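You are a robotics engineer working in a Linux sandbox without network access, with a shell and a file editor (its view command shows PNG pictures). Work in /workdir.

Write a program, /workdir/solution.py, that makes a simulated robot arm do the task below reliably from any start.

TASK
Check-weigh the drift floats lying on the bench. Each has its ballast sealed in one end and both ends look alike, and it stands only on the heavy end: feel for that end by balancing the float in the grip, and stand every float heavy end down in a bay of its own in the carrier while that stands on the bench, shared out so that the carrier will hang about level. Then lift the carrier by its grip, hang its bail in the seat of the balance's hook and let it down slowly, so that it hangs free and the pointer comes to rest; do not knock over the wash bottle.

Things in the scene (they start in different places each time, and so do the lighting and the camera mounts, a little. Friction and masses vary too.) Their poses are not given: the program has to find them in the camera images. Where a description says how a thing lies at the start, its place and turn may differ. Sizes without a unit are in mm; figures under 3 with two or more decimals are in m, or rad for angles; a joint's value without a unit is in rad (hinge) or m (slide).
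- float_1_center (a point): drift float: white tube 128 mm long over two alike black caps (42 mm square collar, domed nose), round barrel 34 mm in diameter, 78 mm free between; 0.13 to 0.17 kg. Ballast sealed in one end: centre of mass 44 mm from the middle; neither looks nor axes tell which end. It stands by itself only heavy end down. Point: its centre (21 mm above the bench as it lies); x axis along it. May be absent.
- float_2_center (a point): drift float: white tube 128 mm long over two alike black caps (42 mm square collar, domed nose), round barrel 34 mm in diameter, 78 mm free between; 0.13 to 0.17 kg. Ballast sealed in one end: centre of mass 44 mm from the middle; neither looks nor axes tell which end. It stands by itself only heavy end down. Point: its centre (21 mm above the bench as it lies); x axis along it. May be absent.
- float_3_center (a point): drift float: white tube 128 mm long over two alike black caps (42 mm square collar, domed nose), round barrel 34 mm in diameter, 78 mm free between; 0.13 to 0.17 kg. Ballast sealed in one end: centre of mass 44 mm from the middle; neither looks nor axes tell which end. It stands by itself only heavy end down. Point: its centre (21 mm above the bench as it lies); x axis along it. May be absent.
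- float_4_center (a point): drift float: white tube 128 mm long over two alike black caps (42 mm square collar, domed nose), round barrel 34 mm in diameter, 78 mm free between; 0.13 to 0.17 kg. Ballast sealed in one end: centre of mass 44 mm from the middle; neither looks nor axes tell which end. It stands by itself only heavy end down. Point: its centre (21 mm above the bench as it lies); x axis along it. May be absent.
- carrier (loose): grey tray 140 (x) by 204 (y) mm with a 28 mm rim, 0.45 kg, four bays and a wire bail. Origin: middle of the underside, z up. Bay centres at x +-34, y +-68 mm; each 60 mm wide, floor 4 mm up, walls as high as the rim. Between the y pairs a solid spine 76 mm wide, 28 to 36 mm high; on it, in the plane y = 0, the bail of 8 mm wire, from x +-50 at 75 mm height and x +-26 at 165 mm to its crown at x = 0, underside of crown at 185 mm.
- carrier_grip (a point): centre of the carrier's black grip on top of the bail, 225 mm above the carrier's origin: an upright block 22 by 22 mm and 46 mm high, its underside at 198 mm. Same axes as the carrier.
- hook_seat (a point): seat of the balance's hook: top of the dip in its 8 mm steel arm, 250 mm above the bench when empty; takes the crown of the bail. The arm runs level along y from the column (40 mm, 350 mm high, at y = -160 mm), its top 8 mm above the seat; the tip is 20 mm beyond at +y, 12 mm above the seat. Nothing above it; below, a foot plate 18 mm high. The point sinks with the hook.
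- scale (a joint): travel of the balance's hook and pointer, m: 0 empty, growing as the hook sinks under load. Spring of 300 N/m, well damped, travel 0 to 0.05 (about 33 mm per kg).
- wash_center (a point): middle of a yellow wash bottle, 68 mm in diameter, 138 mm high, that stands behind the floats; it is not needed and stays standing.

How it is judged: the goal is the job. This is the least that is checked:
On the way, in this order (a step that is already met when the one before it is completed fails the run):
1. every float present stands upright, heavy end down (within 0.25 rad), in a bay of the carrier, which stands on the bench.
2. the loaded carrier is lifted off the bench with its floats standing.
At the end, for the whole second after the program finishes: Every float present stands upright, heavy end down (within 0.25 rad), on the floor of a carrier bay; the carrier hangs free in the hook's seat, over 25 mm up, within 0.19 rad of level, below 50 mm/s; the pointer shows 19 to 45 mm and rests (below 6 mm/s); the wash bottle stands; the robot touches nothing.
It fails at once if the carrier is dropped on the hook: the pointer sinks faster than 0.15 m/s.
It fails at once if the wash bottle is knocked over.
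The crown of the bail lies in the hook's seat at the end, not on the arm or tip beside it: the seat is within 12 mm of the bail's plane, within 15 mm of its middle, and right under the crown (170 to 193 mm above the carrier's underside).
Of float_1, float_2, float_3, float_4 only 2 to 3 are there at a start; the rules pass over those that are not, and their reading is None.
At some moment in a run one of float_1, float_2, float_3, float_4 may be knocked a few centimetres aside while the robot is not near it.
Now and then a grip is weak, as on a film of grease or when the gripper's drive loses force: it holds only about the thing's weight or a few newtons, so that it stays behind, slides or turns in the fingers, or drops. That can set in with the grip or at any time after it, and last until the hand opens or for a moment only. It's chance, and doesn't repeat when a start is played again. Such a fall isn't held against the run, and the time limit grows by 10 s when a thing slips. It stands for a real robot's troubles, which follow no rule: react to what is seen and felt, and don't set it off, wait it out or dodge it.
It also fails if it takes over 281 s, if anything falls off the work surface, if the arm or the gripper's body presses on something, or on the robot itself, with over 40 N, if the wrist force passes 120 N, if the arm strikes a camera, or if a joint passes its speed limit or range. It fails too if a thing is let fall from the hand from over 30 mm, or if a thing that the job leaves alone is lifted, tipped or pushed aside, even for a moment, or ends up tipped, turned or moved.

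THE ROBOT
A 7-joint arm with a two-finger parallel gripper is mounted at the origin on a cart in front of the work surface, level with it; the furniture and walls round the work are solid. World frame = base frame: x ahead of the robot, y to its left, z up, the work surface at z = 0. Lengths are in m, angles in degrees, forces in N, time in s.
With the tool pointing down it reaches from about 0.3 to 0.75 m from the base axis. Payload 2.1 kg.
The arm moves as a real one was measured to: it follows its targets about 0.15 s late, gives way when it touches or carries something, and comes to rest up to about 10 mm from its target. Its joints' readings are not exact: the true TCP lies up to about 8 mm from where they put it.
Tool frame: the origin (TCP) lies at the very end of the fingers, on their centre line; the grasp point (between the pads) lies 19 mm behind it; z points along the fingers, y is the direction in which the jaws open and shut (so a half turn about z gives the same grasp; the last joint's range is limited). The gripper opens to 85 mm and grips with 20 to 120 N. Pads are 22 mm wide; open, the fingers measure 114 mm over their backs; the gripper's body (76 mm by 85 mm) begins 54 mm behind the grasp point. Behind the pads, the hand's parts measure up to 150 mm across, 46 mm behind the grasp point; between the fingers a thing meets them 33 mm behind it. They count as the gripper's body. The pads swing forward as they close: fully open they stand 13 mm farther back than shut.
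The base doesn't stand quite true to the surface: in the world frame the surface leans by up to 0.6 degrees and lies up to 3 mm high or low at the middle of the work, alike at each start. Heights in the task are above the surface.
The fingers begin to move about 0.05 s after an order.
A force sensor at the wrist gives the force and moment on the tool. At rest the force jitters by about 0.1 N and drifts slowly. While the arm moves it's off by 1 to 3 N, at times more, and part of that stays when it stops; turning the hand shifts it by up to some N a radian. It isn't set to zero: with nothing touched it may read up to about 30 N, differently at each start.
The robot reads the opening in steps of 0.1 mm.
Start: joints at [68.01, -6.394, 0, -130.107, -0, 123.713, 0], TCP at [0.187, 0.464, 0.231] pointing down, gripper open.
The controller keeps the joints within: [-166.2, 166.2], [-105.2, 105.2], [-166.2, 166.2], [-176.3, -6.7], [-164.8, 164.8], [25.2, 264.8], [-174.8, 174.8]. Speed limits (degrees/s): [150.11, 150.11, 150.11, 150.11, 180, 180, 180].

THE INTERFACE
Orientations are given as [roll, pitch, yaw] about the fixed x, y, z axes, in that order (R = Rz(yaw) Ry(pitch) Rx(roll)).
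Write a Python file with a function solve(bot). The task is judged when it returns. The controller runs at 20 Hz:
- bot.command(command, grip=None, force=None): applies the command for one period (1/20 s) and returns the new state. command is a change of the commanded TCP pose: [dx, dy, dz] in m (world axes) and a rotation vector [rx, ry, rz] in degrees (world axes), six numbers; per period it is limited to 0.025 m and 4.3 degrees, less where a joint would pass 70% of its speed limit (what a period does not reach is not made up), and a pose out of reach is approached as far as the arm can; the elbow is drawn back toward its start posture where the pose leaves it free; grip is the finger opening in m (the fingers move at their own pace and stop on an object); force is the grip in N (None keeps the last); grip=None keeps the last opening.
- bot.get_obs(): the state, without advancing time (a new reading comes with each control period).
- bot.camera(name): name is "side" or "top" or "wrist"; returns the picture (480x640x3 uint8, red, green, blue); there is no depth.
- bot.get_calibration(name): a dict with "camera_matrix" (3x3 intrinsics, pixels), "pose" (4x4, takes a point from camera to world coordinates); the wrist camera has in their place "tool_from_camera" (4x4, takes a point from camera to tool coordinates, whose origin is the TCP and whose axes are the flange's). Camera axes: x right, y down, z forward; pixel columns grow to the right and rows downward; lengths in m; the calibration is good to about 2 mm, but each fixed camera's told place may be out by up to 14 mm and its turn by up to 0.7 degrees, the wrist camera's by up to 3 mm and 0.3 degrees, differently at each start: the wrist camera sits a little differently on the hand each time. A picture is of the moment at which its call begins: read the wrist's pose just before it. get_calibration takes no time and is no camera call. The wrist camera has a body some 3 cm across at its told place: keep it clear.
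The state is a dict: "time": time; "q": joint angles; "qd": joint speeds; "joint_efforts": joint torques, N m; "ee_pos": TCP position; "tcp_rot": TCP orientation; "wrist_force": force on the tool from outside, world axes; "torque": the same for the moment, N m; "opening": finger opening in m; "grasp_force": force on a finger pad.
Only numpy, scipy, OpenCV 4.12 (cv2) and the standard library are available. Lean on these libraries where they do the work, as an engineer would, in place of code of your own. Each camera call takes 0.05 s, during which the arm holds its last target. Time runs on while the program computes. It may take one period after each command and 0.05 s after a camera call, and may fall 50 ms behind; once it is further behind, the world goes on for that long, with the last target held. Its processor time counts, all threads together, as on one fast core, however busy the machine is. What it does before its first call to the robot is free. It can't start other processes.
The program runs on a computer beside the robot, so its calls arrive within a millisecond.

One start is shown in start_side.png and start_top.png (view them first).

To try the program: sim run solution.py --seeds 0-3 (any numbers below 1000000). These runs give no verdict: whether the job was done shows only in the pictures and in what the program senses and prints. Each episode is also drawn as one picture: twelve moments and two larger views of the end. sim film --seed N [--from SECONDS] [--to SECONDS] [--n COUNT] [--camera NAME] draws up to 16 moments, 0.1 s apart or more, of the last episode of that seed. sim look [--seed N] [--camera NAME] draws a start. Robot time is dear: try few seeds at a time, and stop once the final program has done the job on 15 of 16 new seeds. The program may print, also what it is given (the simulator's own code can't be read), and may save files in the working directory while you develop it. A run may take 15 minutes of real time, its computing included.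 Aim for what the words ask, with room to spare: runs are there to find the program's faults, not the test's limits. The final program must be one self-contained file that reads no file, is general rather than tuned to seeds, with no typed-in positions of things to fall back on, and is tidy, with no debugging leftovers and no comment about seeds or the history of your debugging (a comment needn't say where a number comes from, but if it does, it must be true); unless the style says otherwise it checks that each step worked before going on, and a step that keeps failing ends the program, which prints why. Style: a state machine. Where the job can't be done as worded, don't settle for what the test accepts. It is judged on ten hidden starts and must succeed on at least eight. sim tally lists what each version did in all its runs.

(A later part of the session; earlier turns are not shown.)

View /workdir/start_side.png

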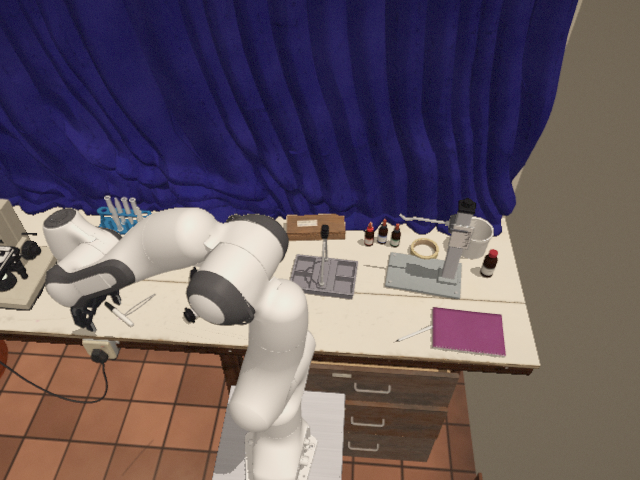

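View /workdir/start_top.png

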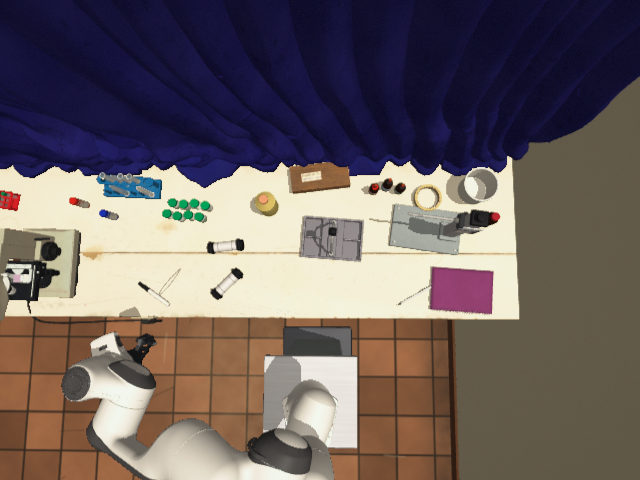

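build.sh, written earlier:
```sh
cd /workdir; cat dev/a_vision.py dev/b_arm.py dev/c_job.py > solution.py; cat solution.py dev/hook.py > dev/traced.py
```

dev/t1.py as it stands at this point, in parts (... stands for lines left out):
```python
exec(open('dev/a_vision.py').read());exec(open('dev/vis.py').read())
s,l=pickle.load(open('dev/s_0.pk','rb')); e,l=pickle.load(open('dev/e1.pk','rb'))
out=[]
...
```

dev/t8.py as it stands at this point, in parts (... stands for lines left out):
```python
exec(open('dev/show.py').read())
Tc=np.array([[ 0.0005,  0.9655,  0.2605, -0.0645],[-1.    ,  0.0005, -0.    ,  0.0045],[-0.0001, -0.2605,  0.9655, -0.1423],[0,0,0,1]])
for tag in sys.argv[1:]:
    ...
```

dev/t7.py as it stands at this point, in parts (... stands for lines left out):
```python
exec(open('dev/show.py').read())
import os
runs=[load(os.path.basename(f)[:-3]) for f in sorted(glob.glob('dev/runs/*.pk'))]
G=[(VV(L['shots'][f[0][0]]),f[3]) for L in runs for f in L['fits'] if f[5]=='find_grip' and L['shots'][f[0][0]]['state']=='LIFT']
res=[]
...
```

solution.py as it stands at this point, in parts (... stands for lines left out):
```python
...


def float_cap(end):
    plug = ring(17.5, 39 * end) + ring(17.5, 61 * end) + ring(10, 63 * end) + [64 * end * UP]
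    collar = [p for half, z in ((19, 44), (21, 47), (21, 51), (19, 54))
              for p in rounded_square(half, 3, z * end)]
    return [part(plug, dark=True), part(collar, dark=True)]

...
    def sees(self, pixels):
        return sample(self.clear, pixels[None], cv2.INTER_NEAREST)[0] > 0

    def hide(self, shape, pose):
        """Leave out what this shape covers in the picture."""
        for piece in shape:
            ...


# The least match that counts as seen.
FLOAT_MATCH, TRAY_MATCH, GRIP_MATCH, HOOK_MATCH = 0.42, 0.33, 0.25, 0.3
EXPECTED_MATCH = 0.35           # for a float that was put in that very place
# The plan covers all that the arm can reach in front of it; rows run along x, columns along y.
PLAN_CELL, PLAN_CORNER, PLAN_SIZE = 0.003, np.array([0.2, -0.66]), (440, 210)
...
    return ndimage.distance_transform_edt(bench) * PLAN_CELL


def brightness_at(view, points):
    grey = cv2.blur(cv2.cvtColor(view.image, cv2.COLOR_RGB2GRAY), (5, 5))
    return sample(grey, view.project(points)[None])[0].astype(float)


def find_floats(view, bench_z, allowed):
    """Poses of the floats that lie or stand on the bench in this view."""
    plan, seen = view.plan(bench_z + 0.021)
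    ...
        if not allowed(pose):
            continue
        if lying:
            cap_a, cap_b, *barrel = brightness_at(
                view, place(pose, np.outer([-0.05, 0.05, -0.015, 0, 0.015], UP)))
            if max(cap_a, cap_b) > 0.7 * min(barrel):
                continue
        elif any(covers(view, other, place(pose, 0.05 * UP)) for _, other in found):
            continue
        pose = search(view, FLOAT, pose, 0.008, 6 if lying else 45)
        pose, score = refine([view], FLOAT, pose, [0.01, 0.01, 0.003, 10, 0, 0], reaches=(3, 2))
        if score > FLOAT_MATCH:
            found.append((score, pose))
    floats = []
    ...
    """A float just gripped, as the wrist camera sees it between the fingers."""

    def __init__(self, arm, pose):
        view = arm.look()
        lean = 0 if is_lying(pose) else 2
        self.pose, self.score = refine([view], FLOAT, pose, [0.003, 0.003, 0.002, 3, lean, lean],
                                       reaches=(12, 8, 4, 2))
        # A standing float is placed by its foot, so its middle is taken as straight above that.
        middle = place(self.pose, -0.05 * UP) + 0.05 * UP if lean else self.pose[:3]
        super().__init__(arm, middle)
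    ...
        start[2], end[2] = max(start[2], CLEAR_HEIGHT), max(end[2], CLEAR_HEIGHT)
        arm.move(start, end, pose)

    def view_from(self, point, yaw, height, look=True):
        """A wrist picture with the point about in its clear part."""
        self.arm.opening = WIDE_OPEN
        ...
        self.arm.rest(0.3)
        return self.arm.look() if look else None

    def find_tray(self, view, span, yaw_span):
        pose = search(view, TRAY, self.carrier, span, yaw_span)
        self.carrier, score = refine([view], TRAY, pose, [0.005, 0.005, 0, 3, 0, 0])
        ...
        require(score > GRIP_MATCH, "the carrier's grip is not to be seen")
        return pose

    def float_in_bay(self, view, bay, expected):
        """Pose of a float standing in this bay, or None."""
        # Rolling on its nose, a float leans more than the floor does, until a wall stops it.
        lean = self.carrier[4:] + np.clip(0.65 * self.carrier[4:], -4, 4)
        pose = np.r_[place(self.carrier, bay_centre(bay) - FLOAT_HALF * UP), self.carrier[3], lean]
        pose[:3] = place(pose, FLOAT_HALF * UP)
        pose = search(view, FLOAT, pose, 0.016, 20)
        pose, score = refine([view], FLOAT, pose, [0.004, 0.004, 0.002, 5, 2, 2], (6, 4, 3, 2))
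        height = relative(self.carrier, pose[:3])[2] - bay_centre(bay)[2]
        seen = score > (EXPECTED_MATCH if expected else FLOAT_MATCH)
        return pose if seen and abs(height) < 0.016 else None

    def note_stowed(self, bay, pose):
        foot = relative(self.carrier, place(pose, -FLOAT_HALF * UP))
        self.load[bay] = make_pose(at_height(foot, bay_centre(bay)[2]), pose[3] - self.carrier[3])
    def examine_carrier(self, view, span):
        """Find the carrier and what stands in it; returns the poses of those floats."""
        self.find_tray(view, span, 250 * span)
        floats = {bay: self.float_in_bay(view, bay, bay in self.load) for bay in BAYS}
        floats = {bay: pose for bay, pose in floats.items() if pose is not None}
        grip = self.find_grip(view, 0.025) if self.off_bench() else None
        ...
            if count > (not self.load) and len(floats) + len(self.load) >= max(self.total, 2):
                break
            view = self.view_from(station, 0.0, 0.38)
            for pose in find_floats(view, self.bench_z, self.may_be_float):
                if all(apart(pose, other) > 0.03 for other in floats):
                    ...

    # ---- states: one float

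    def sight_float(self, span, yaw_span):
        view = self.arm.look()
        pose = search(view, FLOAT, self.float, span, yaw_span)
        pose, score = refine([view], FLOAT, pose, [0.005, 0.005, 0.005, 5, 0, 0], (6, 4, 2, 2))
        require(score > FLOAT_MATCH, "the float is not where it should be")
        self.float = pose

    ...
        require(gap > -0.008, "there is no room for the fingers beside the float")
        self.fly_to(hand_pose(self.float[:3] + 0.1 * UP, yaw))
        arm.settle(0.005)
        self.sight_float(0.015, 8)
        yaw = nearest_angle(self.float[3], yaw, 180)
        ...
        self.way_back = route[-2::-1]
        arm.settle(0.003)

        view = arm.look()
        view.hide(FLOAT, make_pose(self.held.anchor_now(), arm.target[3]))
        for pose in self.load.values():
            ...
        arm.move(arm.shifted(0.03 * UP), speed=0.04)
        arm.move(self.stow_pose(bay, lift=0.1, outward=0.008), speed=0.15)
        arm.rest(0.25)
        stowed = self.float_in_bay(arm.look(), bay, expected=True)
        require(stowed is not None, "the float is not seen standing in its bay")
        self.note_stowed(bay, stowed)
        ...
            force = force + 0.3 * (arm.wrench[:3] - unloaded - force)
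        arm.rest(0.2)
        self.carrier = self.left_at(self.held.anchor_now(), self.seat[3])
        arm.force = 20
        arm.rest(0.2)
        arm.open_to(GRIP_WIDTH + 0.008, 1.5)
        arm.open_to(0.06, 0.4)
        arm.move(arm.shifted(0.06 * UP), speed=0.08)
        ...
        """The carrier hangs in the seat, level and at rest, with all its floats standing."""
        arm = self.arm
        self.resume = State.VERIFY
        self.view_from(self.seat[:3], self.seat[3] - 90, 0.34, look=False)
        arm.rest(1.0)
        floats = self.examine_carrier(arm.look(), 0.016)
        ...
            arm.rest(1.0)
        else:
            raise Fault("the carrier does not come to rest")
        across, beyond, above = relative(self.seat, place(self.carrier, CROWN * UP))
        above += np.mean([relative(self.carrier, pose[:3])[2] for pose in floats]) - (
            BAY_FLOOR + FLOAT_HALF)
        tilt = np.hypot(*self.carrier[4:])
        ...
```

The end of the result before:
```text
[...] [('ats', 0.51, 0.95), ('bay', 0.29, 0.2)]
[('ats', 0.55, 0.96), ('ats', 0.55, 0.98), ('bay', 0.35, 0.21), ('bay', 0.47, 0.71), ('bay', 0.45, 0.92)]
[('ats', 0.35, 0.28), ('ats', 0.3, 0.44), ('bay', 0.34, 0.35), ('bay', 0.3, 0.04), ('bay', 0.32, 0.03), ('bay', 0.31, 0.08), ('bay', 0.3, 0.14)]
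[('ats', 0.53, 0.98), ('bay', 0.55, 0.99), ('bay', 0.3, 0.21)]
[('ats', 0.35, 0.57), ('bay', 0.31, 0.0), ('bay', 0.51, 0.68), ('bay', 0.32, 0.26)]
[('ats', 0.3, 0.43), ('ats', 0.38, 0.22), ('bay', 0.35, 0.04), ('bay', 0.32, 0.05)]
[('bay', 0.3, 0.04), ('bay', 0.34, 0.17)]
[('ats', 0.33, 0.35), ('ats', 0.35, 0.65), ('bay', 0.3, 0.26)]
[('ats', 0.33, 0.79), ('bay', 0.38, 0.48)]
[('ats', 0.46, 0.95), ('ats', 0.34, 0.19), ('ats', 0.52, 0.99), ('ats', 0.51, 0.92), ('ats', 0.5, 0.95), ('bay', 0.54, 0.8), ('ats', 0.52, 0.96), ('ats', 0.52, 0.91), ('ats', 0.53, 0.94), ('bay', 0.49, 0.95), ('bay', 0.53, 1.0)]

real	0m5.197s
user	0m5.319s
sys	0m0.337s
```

```bash
cd /workdir; python3 - <<'E'
exec(open('dev/ed.py').read())
edit('dev/a_vision.py',
("ring(17.5, 39 * end) + ring(17.5, 61 * end)","ring(19, 39 * end) + ring(19, 60 * end)"),
("((19, 44), (21, 47), (21, 51), (19, 54))","((19.5, 44.5), (21, 47.5), (21, 50), (19.5, 53))"),
("rounded_square(half, 3, z * end)","rounded_square(half, 4, z * end)"),
("FLOAT_MATCH, TRAY_MATCH, GRIP_MATCH, HOOK_MATCH = 0.42, 0.33, 0.25, 0.3\nEXPECTED_MATCH = 0.35           # for a float that was put in that very place","FLOAT_MATCH, STOWED_MATCH, TRAY_MATCH, GRIP_MATCH, HOOK_MATCH = 0.35, 0.26, 0.3, 0.25, 0.3\n"),
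('''def brightness_at(view, points):''','''def find_floats''','''def fit_float(view, pose, span, yaw_span, lean=0.0):
    """Pose and match of a float near this pose; caps no darker than their surround don't count."""
    pose = search(view, FLOAT, pose, span, yaw_span)
    pose, score = refine([view], FLOAT, pose, [0.005, 0.005, 0.003, 5, lean, lean], (6, 4, 2, 2))
    outline = outline_of(view, FLOAT, pose)
    if not outline.dark.any():
        return pose, 0.0
    pixels = view.project(place(pose, outline.points[outline.dark]))
    normals = outline.normals[outline.dark]
    inside = view.brightness(pixels - 0.008 / view.pixel_size(pose[:3]) * normals)
    return pose, score * np.mean(inside < 0.8 * view.brightness(pixels + 3 * normals))


'''),
('''    def hide(self''','''    def brightness(self, pixels):
        grey = cv2.blur(cv2.cvtColor(self.image, cv2.COLOR_RGB2GRAY), (3, 3))
        return sample(grey, pixels[None])[0].astype(float)

    def hide(self'''),
('''            cap_a, cap_b, *barrel = brightness_at(
                view, place(pose, np.outer([-0.05, 0.05, -0.015, 0, 0.015], UP)))
            if max(cap_a, cap_b) > 0.7 * min(barrel):''','''            axis = place(pose, np.outer([-0.05, 0.05, -0.012, 0, 0.012], UP))
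            cap_a, cap_b, *barrel = view.brightness(view.project(axis))
            if max(cap_a, cap_b) > 0.8 * np.median(barrel):'''),
('''        pose = search(view, FLOAT, pose, 0.008, 6 if lying else 45)
        pose, score = refine([view], FLOAT, pose, [0.01, 0.01, 0.003, 10, 0, 0], reaches=(3, 2))
''','''        pose, score = fit_float(view, pose, 0.008, 6 if lying else 45)
'''),
)
edit('dev/b_arm.py',
('''        view = arm.look()
        lean = 0 if''','''        # A standing float''','''        view, lean = arm.look(), 0 if is_lying(pose) else 2
        # The jaws have centred the float and turned it square to them.
        jaws = arm.rotation.apply([0, 1, 0])
        pose = make_pose(pose[:3] - jaws * arm.in_hand(pose[:3])[1],
                         nearest_angle(azimuth(jaws), pose[3], 90), pose[4])
        self.pose, self.score = refine([view], FLOAT, search(view, FLOAT, pose, 0.004, 0),
                                       [0.002, 0.002, 0.002, 0, lean, lean], (8, 5, 3, 2))
        require(np.linalg.norm(self.pose[:3] - pose[:3]) < 0.012,
                "the float does not lie in the fingers as it should")
'''),
)
edit('dev/c_job.py',
("    def float_in_bay(self, view, bay, expected):","    def float_in_bay(self, view, bay):"),
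('''        pose = search(view, FLOAT, pose, 0.016, 20)''','''    def note_stowed''','''        pose, score = fit_float(view, pose, 0.016, 20, lean=2.0)
        height = relative(self.carrier, pose[:3])[2] - bay_centre(bay)[2]
        return pose if score > STOWED_MATCH and abs(height) < 0.016 else None

'''),
("self.float_in_bay(view, bay, bay in self.load)","self.float_in_bay(view, bay)"),
("bay, expected=True)","bay)"),
('''        view = self.arm.look()
        pose = search(view, FLOAT, self.float, span''','''        require(score > FLOAT_MATCH''','''        pose, score = fit_float(self.arm.look(), self.float, span, yaw_span)
'''),
('''    def view_from(''','''    def find_tray''','''    def hover_over(self, point, yaw, height):
        """Hold the open hand so that the point shows in the clear part of the wrist picture."""
        self.arm.opening = WIDE_OPEN
        self.fly_to(hand_pose(at_height(point, height) + 0.035 * heading(yaw), yaw))
        self.arm.rest(0.3)

    def view_from(self, point, yaw, height):
        self.hover_over(point, yaw, height)
        return self.arm.look()

'''),
('''        arm.force = 20
        arm.rest(0.2)
''',''),
('''        self.view_from(self.seat[:3], self.seat[3] - 90, 0.34, look=False)''','''        across, beyond, above = relative(self.seat, place(self.carrier, CROWN * UP))
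        above +=''','''        self.hover_over(self.seat[:3], self.seat[3] - 90, 0.34)
        arm.rest(3.0)
        floats = self.examine_carrier(arm.look(), 0.016)
        require(len(floats) >= self.total, "a float no longer stands in its bay")
        # Two unequal intervals, so that no swing can pass for rest by its timing.
        moves = []
        for interval in (0.1, 0.3):
            arm.rest(interval)
            view = arm.look()
            before, floats = floats, [refine([view], FLOAT, pose, [0.004, 0.004, 0, 3, 2, 2],
                                             (6, 3, 2))[0] for pose in floats]
            moves += map(apart, before, floats)
        require(max(moves) < 0.002, "the carrier or a float is still swinging")
'''),
)
E
sh dev/build.sh; cat > dev/t11.py <<'E'
exec(open('dev/show.py').read())
import os
Tc=np.array([[ 0.0005,  0.9655,  0.2605, -0.0645],[-1.    ,  0.0005, -0.    ,  0.0045],[-0.0001, -0.2605,  0.9655, -0.1423],[0,0,0,1]])
class FA(Arm):
    def __init__(s,sh):
        T=sh['P']@np.linalg.inv(Tc); s.sh=sh; s.calibration={'tool_from_camera':Tc}; s.state={'ee_pos':T[:3,3],'tcp_rot':Rotation.from_matrix(T[:3,:3]).as_euler('xyz',degrees=True)}
    def look(s,c=None): return VV(s.sh)
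H=[];B=[];S=[];C=[]
for fn in sorted(glob.glob('dev/runs/*.pk')):
    L=load(os.path.basename(fn)[:-3])
    for f in L['fits']:
        sh=L['shots'][f[0][0]]
        if f[5]=='__init__':
            a=FA(sh);h=HeldFloat(a,f[2]); H.append((round(float(h.score),2),round(1e3*float(np.linalg.norm((h.pose-f[2])[:3])),1)))
        if f[5]=='check':
            h.arm=FA(sh)
            try: h.check()
            except Fault: print('check fault',fn,sh['t'])
        if f[5]=='float_in_bay': B.append(round(float(fit_float(VV(sh),f[2],.004,5,2)[1]),2))
        if f[5]=='find_floats' and f[4]>.25: S.append(round(float(fit_float(VV(sh),f[2],.004,5)[1]),2))
        if f[5]=='sight_float': C.append(round(float(fit_float(VV(sh),f[2],.004,5)[1]),2))
print(sorted(H)[:6],sorted(H,key=lambda x:-x[1])[:6]);print([x for x in sorted(B) if .14<x<.52]);print([x for x in sorted(S) if .15<x<.52]);print(sorted(C)[:6])
E
python3 dev/t11.py; awk 'length>100{print FILENAME": "FNR}' solution.py; sed -n '/- job$/,$p' solution.py
```

```text
check fault dev/runs/r73497.pk 59.1667
[(0.42, 2.6), (0.49, 2.5), (0.49, 6.9), (0.52, 3.0), (0.53, 1.3), (0.53, 3.3)] [(0.49, 6.9), (0.7, 6.9), (0.67, 4.8), (0.53, 4.7), (0.64, 4.7), (0.75, 4.5)]
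[0.17, 0.18, 0.34, 0.34, 0.4, 0.45, 0.46, 0.46, 0.46, 0.47, 0.48, 0.48, 0.49, 0.5, 0.5, 0.5, 0.5, 0.51, 0.51]
[0.16, 0.16, 0.16, 0.17, 0.18, 0.18, 0.2, 0.22, 0.23, 0.26, 0.26, 0.31, 0.48, 0.49, 0.51]
[0.45, 0.46, 0.46, 0.5, 0.5, 0.51]
solution.py: 703
solution.py: 809
solution.py: 865
solution.py: 1136
solution.py: 1152
solution.py: 1199
solution.py: 1258
# ------------------------------------------------------------------------------------------ job

BARREL, COLLAR, GRIP_WIDTH = 0.034, 0.042, 0.022
FLOAT_RADIUS, FLOAT_HALF = 0.021, 0.064
BITE = 0.011                    # how far the fingertips reach past a float's axis
TOP_GRIP = 0.033                # fingertips above the middle of a float taken from above
PICK_TILT = 35.0                # the hand leans this much at the lying float, 90 less once it stands
BAY_FLOOR, CROWN, CARRIER_GRIP = 0.004, 0.185, 0.204
CARRIER_MASS, FLOAT_MASS, SPRING, GRAVITY = 0.45, 0.15, 300.0, 9.81
CLEAR_HEIGHT = 0.3              # fingertips pass over all but the balance's column
MOST_FAILURES = 4
PENDULUM = 0.125                # effective depth of the loaded carrier's weight below its crown
BAYS = list(product((-1, 1), repeat=2))         # signs of x and y in the carrier's frame


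class State(Enum):
    LOCATE = auto()
    INSPECT_CARRIER = auto()
    SURVEY = auto()
    PICK = auto()
    FEEL = auto()
    LAY_OUT = auto()
    ERECT = auto()
    TAKE = auto()
    STOW = auto()
    SIGHT_HOOK = auto()
    LIFT = auto()
    SET_BACK = auto()
    THREAD = auto()
    LET_DOWN = auto()
    VERIFY = auto()
    RECOVER = auto()
    DONE = auto()


def bay_centre(bay):
    """Where the middle of a float stands in this bay, in the carrier's frame."""
    return np.array([0.034 * bay[0], 0.068 * bay[1], BAY_FLOOR + FLOAT_HALF])


class Job:
    """The state machine: each state is the method of its name, which returns the next state."""

    def __init__(self, bot):
        self.bot, self.arm = bot, Arm(bot)
        self.bench = self.bottle = self.carrier = self.seat = None
        self.bench_z = 0.0          # the bench's height as the hand finds it
        self.total = 0              # how many floats there seem to be
        self.handled = 0            # how many there are for certain
        self.bench_clear = False
        self.loose = []             # poses of the floats on the bench that are not being handled
        self.load = {}              # bay -> pose of its float in the carrier's frame
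        self.float = self.held = None
        self.heavy_side = 1         # +1: the heavy end lies on the camera's side of the hand
        self.tare = None
        self.weight = 0.0
        self.way_back = []          # hand poses leading to where the thing held can be put down
        self.resume = State.LOCATE

    def run(self):
        state, failures = State.LOCATE, Counter()
        while state is not State.DONE:
            try:
                state = getattr(self, state.name.lower())()
            except Fault as fault:
                failures[state] += 1
                print(f"{self.arm.state['time']:.1f} s: {state.name} failed: {fault}")
                if failures[state] >= MOST_FAILURES:
                    print(f"Giving up: {state.name} keeps failing ({fault}).")
                    if state is State.RECOVER:
                        return
                    self.resume = State.DONE
                state = State.RECOVER

    # ---- what is known of the scene

    def inside_bench(self, points):
        cells = (np.atleast_2d(points)[:, :2] - PLAN_CORNER) / PLAN_CELL
        return ndimage.map_coordinates(self.bench, cells.T, order=0)

    def may_be_float(self, pose):
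        in_tray = np.all(np.abs(relative(self.carrier, pose[:3])[:2]) < (0.085, 0.115))
        return (self.inside_bench(pose[:3])[0] > 0 and not in_tray and np.hypot(*pose[:2]) < 0.8
                and relative(self.seat, pose[:3])[1] > -0.08)

    def obstacles(self, floats=None):
        stowed = [placed_balls(pose, FLOAT_BALLS) for pose in self.load.values()]
        loose = self.loose if floats is None else floats
        return np.vstack([placed_balls(make_pose(self.bottle), BOTTLE_BALLS),
                          placed_balls(self.seat, BALANCE_BALLS),
                          placed_balls(self.carrier, np.vstack([CARRIER_BALLS] + stowed))]
                         + [placed_balls(pose, FLOAT_BALLS) for pose in loose])

    def hanging_tilt(self):
        """Pitch and roll at which the loaded carrier's weight comes under its crown."""
        moment = FLOAT_MASS * sum(pose[:2] for pose in self.load.values())
        mass = CARRIER_MASS + FLOAT_MASS * len(self.load)
        return np.degrees(moment / mass / PENDULUM) * (1, -1)

    def off_bench(self):
        """The carrier is taken as level wherever it stands on the bench, and nowhere else."""
        return self.carrier[4:].any()

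    def on_hook(self):
        across, beyond, _ = relative(self.seat, place(self.carrier, CROWN * UP))
        return abs(across) < 0.035 and beyond < 0.022

    def left_at(self, crown, yaw):
        """The carrier's pose if let go here: on the hook, leaning on the foot plate, or flat."""
        beyond = relative(self.seat, crown)[1]
        if beyond < 0.022:
            pose = np.r_[0, 0, 0, yaw, self.hanging_tilt()]
            pose[:3] = at_height(crown, self.seat[2] - self.weight / SPRING) - place(pose, CROWN * UP)
            return pose
        slope = 0.018 / (beyond + 0.072) if beyond < 0.13 else 0.0
        return np.r_[at_height(crown, self.bench_z + 0.102 * slope), yaw, 0, -np.degrees(slope)]

    def fly_to(self, pose):
        """Go over the top of everything to a hand pose."""
        arm = self.arm
        start, end = arm.target.copy(), pose.copy()
        start[2], end[2] = max(start[2], CLEAR_HEIGHT), max(end[2], CLEAR_HEIGHT)
        arm.move(start, end, pose)

    def hover_over(self, point, yaw, height):
        """Hold the open hand so that the point shows in the clear part of the wrist picture."""
        self.arm.opening = WIDE_OPEN
        self.fly_to(hand_pose(at_height(point, height) + 0.035 * heading(yaw), yaw))
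        self.arm.rest(0.3)

    def view_from(self, point, yaw, height):
        self.hover_over(point, yaw, height)
        return self.arm.look()

    def find_tray(self, view, span, yaw_span):
        pose = search(view, TRAY, self.carrier, span, yaw_span)
        self.carrier, score = refine([view], TRAY, pose, [0.005, 0.005, 0, 3, 0, 0])
        return score

    def find_grip(self, view, span):
        """The carrier's pose, shifted to put its grip where that is seen."""
        pose = search(view, GRIP, self.carrier, span, 0)
        pose, score = refine([view], GRIP, pose, [0.004, 0.004, 0, 0, 0, 0])
        require(score > GRIP_MATCH, "the carrier's grip is not to be seen")
        return pose

    def float_in_bay(self, view, bay):
        """Pose of a float standing in this bay, or None."""
        # Rolling on its nose, a float leans more than the floor does, until a wall stops it.
        lean = self.carrier[4:] + np.clip(0.65 * self.carrier[4:], -4, 4)
        pose = np.r_[place(self.carrier, bay_centre(bay) - FLOAT_HALF * UP), self.carrier[3], lean]
        pose[:3] = place(pose, FLOAT_HALF * UP)
        pose, score = fit_float(view, pose, 0.016, 20, lean=2.0)
        height = relative(self.carrier, pose[:3])[2] - bay_centre(bay)[2]
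        return pose if score > STOWED_MATCH and abs(height) < 0.016 else None

    def note_stowed(self, bay, pose):
        foot = relative(self.carrier, place(pose, -FLOAT_HALF * UP))
        self.load[bay] = make_pose(at_height(foot, bay_centre(bay)[2]), pose[3] - self.carrier[3])

    def examine_carrier(self, view, span):
        """Find the carrier and what stands in it; returns the poses of those floats."""
        self.find_tray(view, span, 250 * span)
        floats = {bay: self.float_in_bay(view, bay) for bay in BAYS}
        floats = {bay: pose for bay, pose in floats.items() if pose is not None}
        grip = self.find_grip(view, 0.025) if self.off_bench() else None
        for pose in floats.values():
            view.hide(FLOAT, pose)
        require(self.find_tray(view, 0.012, 2) > TRAY_MATCH, "the carrier is not where it should be")
        if grip is not None:
            # Its tilt shows in how far the grip stands off the middle of the tray.
            rim = place(self.carrier, 0.028 * UP)
            x, y, z = relative(make_pose(rim, self.carrier[3]), place(grip, 0.24 * UP))
            self.carrier[4:] = np.degrees(np.arctan2([x, -y], z))
            self.carrier[:3] += rim - place(self.carrier, 0.028 * UP)
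        self.load = {}
        for bay, pose in floats.items():
            self.note_stowed(bay, pose)
        return list(floats.values())

    # ---- choices

    def pick_grasp(self, pose, obstacles):
        """Clearance, hand yaw and opening of the best grasp from above of a lying float."""
        options = []
        for flip, opening in product((0, 180), (0.062, 0.05)):
            yaw = nearest_angle(pose[3] + flip, azimuth(pose))
            if abs(yaw - azimuth(pose)) < 150:
                low = hand_pose(pose[:3] - BITE * UP, yaw)
                gap = clearance(along([low, low + np.r_[0.2 * UP, 0, 0]]), hand_balls(opening),
                                obstacles)
                options.append((min(gap, 0.012) + 0.1 * opening
                                - 1e-6 * abs(yaw - azimuth(pose)), gap, yaw, opening))
        return max(options)[1:]

    def erecting_place(self):
        """A free spot, and the hand's yaw there, for standing the float in hand on its end.

        The hand swings across the line from the arm's base, where its wrist is free to do so.
        """
        obstacles, start = self.obstacles(), self.arm.target
        hand = hand_balls(WIDE_OPEN)
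        options = []
        for radius, bearing in product(np.arange(0.4, 0.55, 0.035), np.arange(-12, 42, 4)):
            spot = radius * heading(bearing) + self.bench_z * UP
            if self.inside_bench(spot)[0] < 0.1:
                continue
            for across in (82, 98):
                yaw = bearing + across - (180 if self.heavy_side > 0 else 0)
                poses = [hand_pose(spot + z * UP, yaw, self.heavy_side * tilt) for z, tilt in (
                    (0.01, 0), (0.01, PICK_TILT), (0.05, PICK_TILT), (0.07, -20),
                    (0.05, PICK_TILT - 90))]
                poses += [hand_pose(spot + z * UP, yaw + more)
                          for z, more in product((0.075, 0.17), (0, 90, 180, 270))]
                lying = placed_balls(make_pose(spot + FLOAT_RADIUS * UP, yaw, 90), FLOAT_BALLS)
                gap = min(clearance(poses, hand, obstacles), gap_between(lying, obstacles))
                options.append((min(gap, 0.045) - 0.02 * apart(spot, start)
                                - 0.1 * abs(radius - 0.47), gap, yaw, spot))
        require(options, "the bench has no room to stand a float on")
        _, gap, yaw, spot = max(options, key=lambda option: option[0])
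        require(gap > 0.003, "the bench has no room to stand a float on")
        return spot, yaw

    def stow_pose(self, bay, lift=0.0, outward=0.0):
        """Hand pose over a bay: jaws along the bail, camera on the far side from it."""
        point = bay_centre(bay) + (0, outward * bay[1], TOP_GRIP + lift)
        return hand_pose(place(self.carrier, point), self.carrier[3] - 90 * bay[1])

    def ballast_shift(self, bay):
        """Three floats are each set off the middle of their bays, toward the empty bay."""
        if self.total != 3:
            return np.zeros(3)
        single = next((other for other in self.load if other[1] < 0), bay)
        return np.array([-0.005 * single[0], -0.006, 0.0])

    def next_bay(self):
        """One float goes on the balance's side and the rest opposite, diagonally first.

        With three, the low side of the hanging carrier is thus the one away from the foot plate.
        The last float gets a front bay if it can, so that it crosses no other bay on its way.
        """
        taken = [bay for bay in self.load if bay[1] < 0]
        if not taken:
            def room(bay):
                gap = clearance([self.stow_pose(bay, outward=0.006)], hand_balls(0.052),
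                                placed_balls(self.seat, BALANCE_BALLS))
                diagonal = (-bay[0], 1) in self.load
                return min(gap, 0.025) + 0.01 * diagonal + 0.002 * bay[0] * (-1) ** self.total
            return max([(-1, -1), (1, -1)], key=room)
        order = [(-taken[0][0], 1), (taken[0][0], 1)] if self.total < 3 else [(1, 1), (-1, 1)]
        return next(bay for bay in order + BAYS if bay not in self.load)

    # ---- states: finding things

    def locate(self):
        """Rough places of the bench, carrier, balance and bottle, from the top camera."""
        calibration = self.bot.get_calibration("top")
        view = View(self.bot.camera("top"), calibration["camera_matrix"], calibration["pose"])
        self.bench = find_bench(view)
        self.bottle = find_bottle(view)
        self.carrier, score = find_grey_slab(view, TRAY, 0.0,
                                             lambda p: self.inside_bench(p) > 0.06)
        require(score > 0.3, "the carrier is not in sight")
        self.seat, score = find_grey_slab(view, PLATE, 0.25, lambda p: (
            self.inside_bench(p) > 0.06) & (apart(p.T, self.carrier) > 0.17))
        require(score > 0.3, "the balance is not in sight")
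        return State.INSPECT_CARRIER

    def inspect_carrier(self):
        self.resume = State.INSPECT_CARRIER
        view = self.view_from(self.carrier[:3], self.carrier[3] - 90 * self.bench_clear, 0.34)
        if not self.total:
            rough = self.carrier
            require(self.find_tray(view, 0.045, 6) > TRAY_MATCH, "the carrier is not to be seen")
            # The top camera's error, now known at the carrier, is much the same nearby.
            self.bottle += self.carrier[:3] - rough[:3]
            self.seat[:3] += self.carrier[:3] - rough[:3]
            return State.SURVEY
        self.examine_carrier(view, 0.04)
        if self.bench_clear and len(self.load) >= self.total:
            return State.SIGHT_HOOK
        return State.SURVEY

    def survey(self):
        """Find the floats still on the bench, between its front edge and the bottle."""
        self.resume = State.SURVEY
        depth = np.flatnonzero(self.bench.any(axis=1))[0] * PLAN_CELL + PLAN_CORNER[0]
        rows = [depth + 0.17, self.bottle[0] - 0.11]
        if not self.load:
            rows.reverse()
        stations = [np.array([x, y, 0.0]) for y in (self.bottle[1], self.carrier[1] - 0.05)
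                    for x in rows]
        floats = []
< truncated lines 306-395 >
...y(UP), yaw, pitch)

        arm.opening = WIDE_OPEN
        arm.move(arm.shifted(0.015 * UP), grasp(-0.03), speed=0.1)
        arm.settle(0.004)
        self.sight_float(0.008, 5)
        yaw = nearest_angle(self.float[3], yaw, 180)
        arm.opening = 0.062
        arm.move(grasp(BITE), speed=0.05, push=8)
        arm.settle()
        arm.close_on(BARREL, 60)
        held = HeldFloat(arm, self.float)
        ground = held.anchor_now() - FLOAT_RADIUS * UP
        arm.move(*[held.hand_at(ground + height * UP, yaw, pitch - side * angle)
                   for height, angle in ((0.042, 0), (0.082, 35), (0.082, 90))], speed=0.1)
        arm.settle(0.004)
        held.check()
        arm.touch_down(arm.target[2] - 0.04)
        self.float = make_pose(held.anchor_now(), yaw)
        arm.open_to(WIDE_OPEN, 0.35)
        away = arm.backed_off(0.06)
        arm.move(away, hand_pose(at_height(away, self.float[2] + 0.115), yaw), speed=0.15)
        return State.TAKE

    def take(self):
        """Take the standing float by its upper collar. That it stands proves the heavy end."""
        arm = self.arm
        wanted, bearing = self.stow_pose(self.next_bay())[3], azimuth(self.float)
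        grip, obstacles = self.float[:3] + TOP_GRIP * UP, self.obstacles()

        def merit(yaw):
            gap = clearance(along([hand_pose(grip, yaw), hand_pose(grip + 0.1 * UP, yaw)]),
                            hand_balls(WIDE_OPEN), obstacles)
            return min(gap, 0.015) - 1e-5 * (abs(yaw - arm.target[3]) + 0.9 * abs(yaw - wanted))

        yaws = nearest_angle(self.float[3], bearing, 90) + np.array([-90, 0, 90])
        yaw = max(yaws, key=merit)
        hover = hand_pose(grip + 0.075 * UP, yaw)
        if arm.target[2] > CLEAR_HEIGHT:
            self.fly_to(hover)
        else:
            arm.move(hover, speed=0.15)
        arm.settle(0.005)
        self.sight_float(0.018, 15)
        grip = self.float[:3] + TOP_GRIP * UP
        yaw = nearest_angle(self.float[3], yaw, 90)
        arm.opening = 0.068
        arm.move(hand_pose(grip + 0.045 * UP, yaw), hand_pose(grip, yaw), speed=0.06, push=7)
        arm.settle()
        arm.close_on(COLLAR, 50)
        self.held = HeldFloat(arm, self.float)
        self.handled = max(self.handled, len(self.load) + 1)
        if not self.load:
            self.bench_z = self.carrier[2] = self.float[2] - FLOAT_HALF
        return State.STOW

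    def route_to_bay(self, bay):
        """Low, round the front of the bail and in along its side; over the top if that is barred."""
        start = self.arm.shifted(0.056 * UP)
        over = self.stow_pose(bay, lift=0.052)

        def in_front(side):
            point = place(self.carrier, [-0.135, 0.078 * side, 0])
            return hand_pose(at_height(point, over[2]), over[3])

        sides = [1, -1] if bay[1] < 0 and relative(self.carrier, start[:3])[1] > 0.1 else [bay[1]]
        route = [start] + [in_front(side) for side in sides]
        if len(sides) == 2:
            route[1][3] = (start[3] + over[3]) / 2
        route += [self.stow_pose(bay, lift=0.052, outward=0.008), over]
        carried = np.vstack([hand_balls(COLLAR), FLOAT_BALLS + (0, 0, TOP_GRIP, 0)])
        if clearance(along(route, 10), carried, self.obstacles()) > 0.003:
            return route
        return [start] + [hand_pose(at_height(pose, 0.39), pose[3]) for pose in (start, over)] + [over]

    def stow(self):
        arm, bay = self.arm, self.next_bay()
        route = self.route_to_bay(bay)
        self.resume, self.way_back = State.INSPECT_CARRIER, route[:1]
        arm.move(*route[:-2], speed=0.2)
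        self.way_back = route[-3::-1]
        arm.move(*route[-2:], speed=0.12, push=8)
        self.way_back = route[-2::-1]
        arm.settle(0.003)

        view = arm.look()
        view.hide(FLOAT, make_pose(self.held.anchor_now(), arm.target[3]))
        for pose in self.load.values():
            view.hide(posed(FLOAT, pose), self.carrier)
        pose = search(view, TRAY, self.carrier, 0.012, 0)
        pose, score = refine([view], TRAY, pose, [0.004, 0.004, 0, 0.5, 0, 0])
        require(score > TRAY_MATCH, "the bay is not to be seen under the float")
        self.carrier = pose
        standing, yaw = place(pose, bay_centre(bay)), self.stow_pose(bay)[3]
        arm.move(self.held.hand_at(standing + 0.036 * UP, yaw), speed=0.04, push=6)
        arm.settle()
        arm.touch_down(arm.target[2] - 0.052)
        floor = self.held.anchor_now()[2] - standing[2]
        require(floor < 0.018, "the float has landed on the rim")
        if abs(floor) < 0.009:
            self.bench_z = self.carrier[2] = pose[2] + floor
        shift = turn(pose).apply(self.ballast_shift(bay))
        if shift.any():
            arm.move(arm.shifted(0.006 * UP), arm.shifted(shift + 0.006 * UP), speed=0.02, push=12)
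            arm.settle()
            arm.touch_down(arm.target[2] - 0.016, speed=0.015)
        self.way_back = []
        arm.open_to(0.052, 0.3)
        arm.move(arm.shifted(0.03 * UP), speed=0.04)
        arm.move(self.stow_pose(bay, lift=0.1, outward=0.008), speed=0.15)
        arm.rest(0.25)
        stowed = self.float_in_bay(arm.look(), bay)
        require(stowed is not None, "the float is not seen standing in its bay")
        self.note_stowed(bay, stowed)
        arm.move(self.stow_pose(bay, lift=0.18, outward=0.012))
        return State.SURVEY

    # ---- states: the carrier

    def sight_hook(self):
        """Two views of the hook and its foot plate, with the hand turned as it will hang the bail."""
        yaw = self.seat[3] - 90
        if self.weight:         # sighted before the carrier was first lifted, and now hidden by it
            return State.VERIFY if self.on_hook() else State.LIFT
        views = [self.view_from(place(self.seat, [x, -0.03, 0]), yaw, 0.37) for x in (0.0, -0.07)]
        pose = search(views[0], PLATE + HOOK, self.seat, 0.02, 4)
        pose, _ = refine(views, PLATE + HOOK, pose, [0.005, 0.005, 0.005, 2, 0.5, 0.5])
        pose, score = refine(views, HOOK, pose, [0.003, 0.003, 0.003, 0.5, 0, 0], (5, 3, 2))
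        require(score > HOOK_MATCH, "the hook is not to be seen where it should be")
        self.seat = make_pose(pose[:3], pose[3])
        return State.LIFT

    def lift(self):
        """Take the carrier by its grip, jaws along the bail, and lift it clear."""
        arm, carrier = self.arm, self.carrier
        self.resume, self.held = State.INSPECT_CARRIER, None
        yaw, pitch = carrier[3] - 90, carrier[5]
        arm.opening = WIDE_OPEN
        self.fly_to(hand_pose(place(carrier, (CARRIER_GRIP + 0.085) * UP), yaw, pitch))
        arm.settle(0.004)
        pose = self.find_grip(arm.look(), 0.015)
        arm.opening = 0.055
        arm.move(*[hand_pose(place(pose, (CARRIER_GRIP + z) * UP), yaw, pitch) for z in (0.055, 0)],
                 speed=0.06, push=7)
        arm.settle()
        self.tare = arm.rest(0.4)
        arm.close_on(GRIP_WIDTH, 100, seconds=0.8)
        self.held = HeldCarrier(arm, place(pose, CROWN * UP), carrier, [
            np.r_[place(carrier, stowed[:3]), carrier[3:]] for stowed in self.load.values()])
        if self.on_hook():
            arm.move(self.held.hand_at(at_height(self.held.anchor_now(), self.seat[2] + 0.02),
                                       yaw, pitch), speed=0.03, push=20)
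        else:
            self.way_back = [arm.shifted(0.022 * UP)]
            arm.move(arm.shifted(0.034 * UP), speed=0.03, push=25)
        arm.settle(0.004)
        weight = self.tare[2] - arm.rest(0.4)[2]
        nominal = GRAVITY * (CARRIER_MASS + FLOAT_MASS * len(self.load))
        require(0.75 < weight / nominal < 1.35, "the carrier's weight is not felt in the hand")
        self.weight = weight
        self.held.check()
        return State.THREAD if self.bench_clear else State.SET_BACK

    def set_back(self):
        """Stand the carrier on the open bench again, to replace a float that fell out of it."""
        arm, yaw = self.arm, self.seat[3]
        if self.on_hook():
            arm.move(self.over_seat(0, 0.027), self.over_seat(0.062, 0.027), speed=0.05, push=5.5)
        start = make_pose(at_height(place(self.seat, [0, 0.08, 0]), self.bench_z + 0.052), yaw)
        others = np.vstack([placed_balls(make_pose(self.bottle), BOTTLE_BALLS)]
                           + [placed_balls(pose, FLOAT_BALLS) for pose in self.loose])

        goals = [make_pose(at_height(place(self.seat, [x, y, 0]), self.bench_z), yaw)
                 for x, y in product(np.arange(-0.15, 0.03, 0.025), np.arange(0.15, 0.3, 0.025))]
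        goals = [goal for goal in goals if all(
            gap_between(placed_balls(step, CARRIER_BALLS), others) > 0.004
            for step in along([start, np.r_[goal[:2], start[2:]], goal], 5)[1:])]
        require(goals, "the bench has no room for the carrier")
        goal = max(goals, key=lambda goal: min(
            gap_between(placed_balls(goal, CARRIER_BALLS), others), 0.06) - 0.1 * apart(goal, start))
        arm.move(*[self.held.hand_at(at_height(pose, start[2] + CROWN), yaw - 90)
                   for pose in (start, goal)], speed=0.08, push=5.5)
        self.way_back = []
        self.put_down([])
        self.carrier, self.held = goal, None
        arm.open_to(0.06, 0.8)
        arm.move(arm.shifted(0.07 * UP), speed=0.1)
        return State.INSPECT_CARRIER

    def over_seat(self, beyond, above):
        """Hand pose with the crown beyond the seat toward the hook's tip, and above it."""
        return self.held.hand_at(place(self.seat, [0, beyond, above]), self.seat[3] - 90,
                                 self.hanging_tilt()[1])

    def thread(self):
        """Bring the bail over the hook's tip until its crown is above the seat."""
        arm = self.arm
        if self.way_back:
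            start, before_tip = arm.target, self.over_seat(0.062, 0.027)
            low = self.over_seat(0.085, -0.022)
            self.way_back = [hand_pose(at_height(start, low[2]), *start[3:])] + self.way_back
            arm.move(low, speed=0.1, push=5.5)
            self.way_back.insert(0, low)
            arm.move(before_tip, speed=0.08, push=5.5)
            arm.settle(0.003)
            self.held.check()
            self.way_back.insert(0, before_tip)
        arm.move(self.over_seat(0, 0.027), speed=0.05, push=4)
        self.way_back = []
        return State.LET_DOWN

    def let_down(self):
        """Lower the carrier, yielding sideways, until the spring has its weight; let go slowly."""
        arm = self.arm
        arm.settle(0.003)
        unloaded = arm.rest(0.3)[:3] + self.weight * UP
        arm.move(self.over_seat(0, 0.01), speed=0.025, push=12)
        start, force = arm.target, -self.weight * UP
        while -force[2] > 0.2:
            require(start[2] - arm.target[2] < self.weight / SPRING + 0.025
                    and apart(start, arm.target) < 0.018, "the hook does not take the weight")
            sideways = np.sign(force[:2]) * np.clip(np.abs(force[:2]) - 0.3, 0, 2) * 0.003
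            sinking = np.clip(force[2] / SPRING, -0.014, -0.004)
            arm.tick(arm.shifted(PERIOD * np.r_[sideways, sinking]), gain=0.12)
            force = force + 0.3 * (arm.wrench[:3] - unloaded - force)
        arm.rest(0.2)
        self.carrier = self.left_at(self.held.anchor_now(), self.seat[3])
        arm.open_to(GRIP_WIDTH + 0.008, 1.5)
        arm.open_to(0.06, 0.4)
        arm.move(arm.shifted(0.06 * UP), speed=0.08)
        return State.VERIFY

    def verify(self):
        """The carrier hangs in the seat, level and at rest, with all its floats standing."""
        arm = self.arm
        self.resume = State.VERIFY
        self.hover_over(self.seat[:3], self.seat[3] - 90, 0.34)
        arm.rest(3.0)
        floats = self.examine_carrier(arm.look(), 0.016)
        require(len(floats) >= self.total, "a float no longer stands in its bay")
        # Two unequal intervals, so that no swing can pass for rest by its timing.
        moves = []
        for interval in (0.1, 0.3):
            arm.rest(interval)
            view = arm.look()
            before, floats = floats, [refine([view], FLOAT, pose, [0.004, 0.004, 0, 3, 2, 2],
                                             (6, 3, 2))[0] for pose in floats]
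            moves += map(apart, before, floats)
        require(max(moves) < 0.002, "the carrier or a float is still swinging")
        across, beyond, above = relative(self.seat, place(self.carrier, CROWN * UP))
        above += np.mean([relative(self.carrier, pose[:3])[2] for pose in floats]) - (
            BAY_FLOOR + FLOAT_HALF)
        tilt = np.hypot(*self.carrier[4:])
        lean = max(np.hypot(*pose[4:]) for pose in floats)
        require(tilt < 10 and lean < 14, "the carrier does not hang level")
        self.resume = State.LIFT
        require(abs(across) < 0.012 and abs(beyond) < 0.011 and 0.012 < -above < 0.048,
                "the bail is not in the hook's seat")
        print(f"Done: {len(floats)} floats leaning at most {lean:.1f} deg, carrier {tilt:.1f} deg "
              f"off level, crown {1000 * across:.0f} mm across and {1000 * beyond:.0f} mm along "
              f"from the seat, hook sunk by {-1000 * above:.0f} mm under {self.weight:.1f} N.")
        return State.DONE

    # ---- state: after a fault

    def recover(self):
        """Put down whatever is still held, let go and draw back, to look at things afresh."""
        arm = self.arm
        way_back, self.way_back = self.way_back, []
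        if arm.opening == 0:
            try:
                if arm.held_width:
                    self.put_down(way_back)
            except Fault as fault:
                print(f"{arm.state['time']:.1f} s: while putting it down, {fault}")
                if arm.held_width and not self.is_down():
                    raise
            if isinstance(self.held, HeldCarrier):
                self.carrier = self.left_at(self.held.anchor_now(), arm.target[3] + 90)
            arm.open_to(0.052 if way_back else 0.07)
        if arm.target[2] < CLEAR_HEIGHT or arm.target[4]:
            away = arm.backed_off(0.06)
            arm.move(away, hand_pose(at_height(away, max(away[2], 0.2)), away[3]), speed=0.12,
                     push=25)
        return self.resume

    def is_down(self):
        """Whether the hand is so low that what it holds must be on the bench."""
        height = CARRIER_GRIP if isinstance(self.held, HeldCarrier) else 0.02
        return self.arm.position[2] < self.bench_z + height

    def put_down(self, way_back):
        arm = self.arm
        if way_back:
            arm.move(*way_back, speed=0.1)
        if isinstance(self.held, HeldCarrier):
            borne = self.tare[2] - arm.rest(0.3)[2]
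            if borne > 1.0:
                arm.touch_down(self.bench_z + CARRIER_GRIP - 0.01, rise=borne - 0.5)
        elif not self.is_down():
            arm.touch_down(self.bench_z + 0.005, speed=0.03)


def solve(bot):
    Job(bot).run()
```

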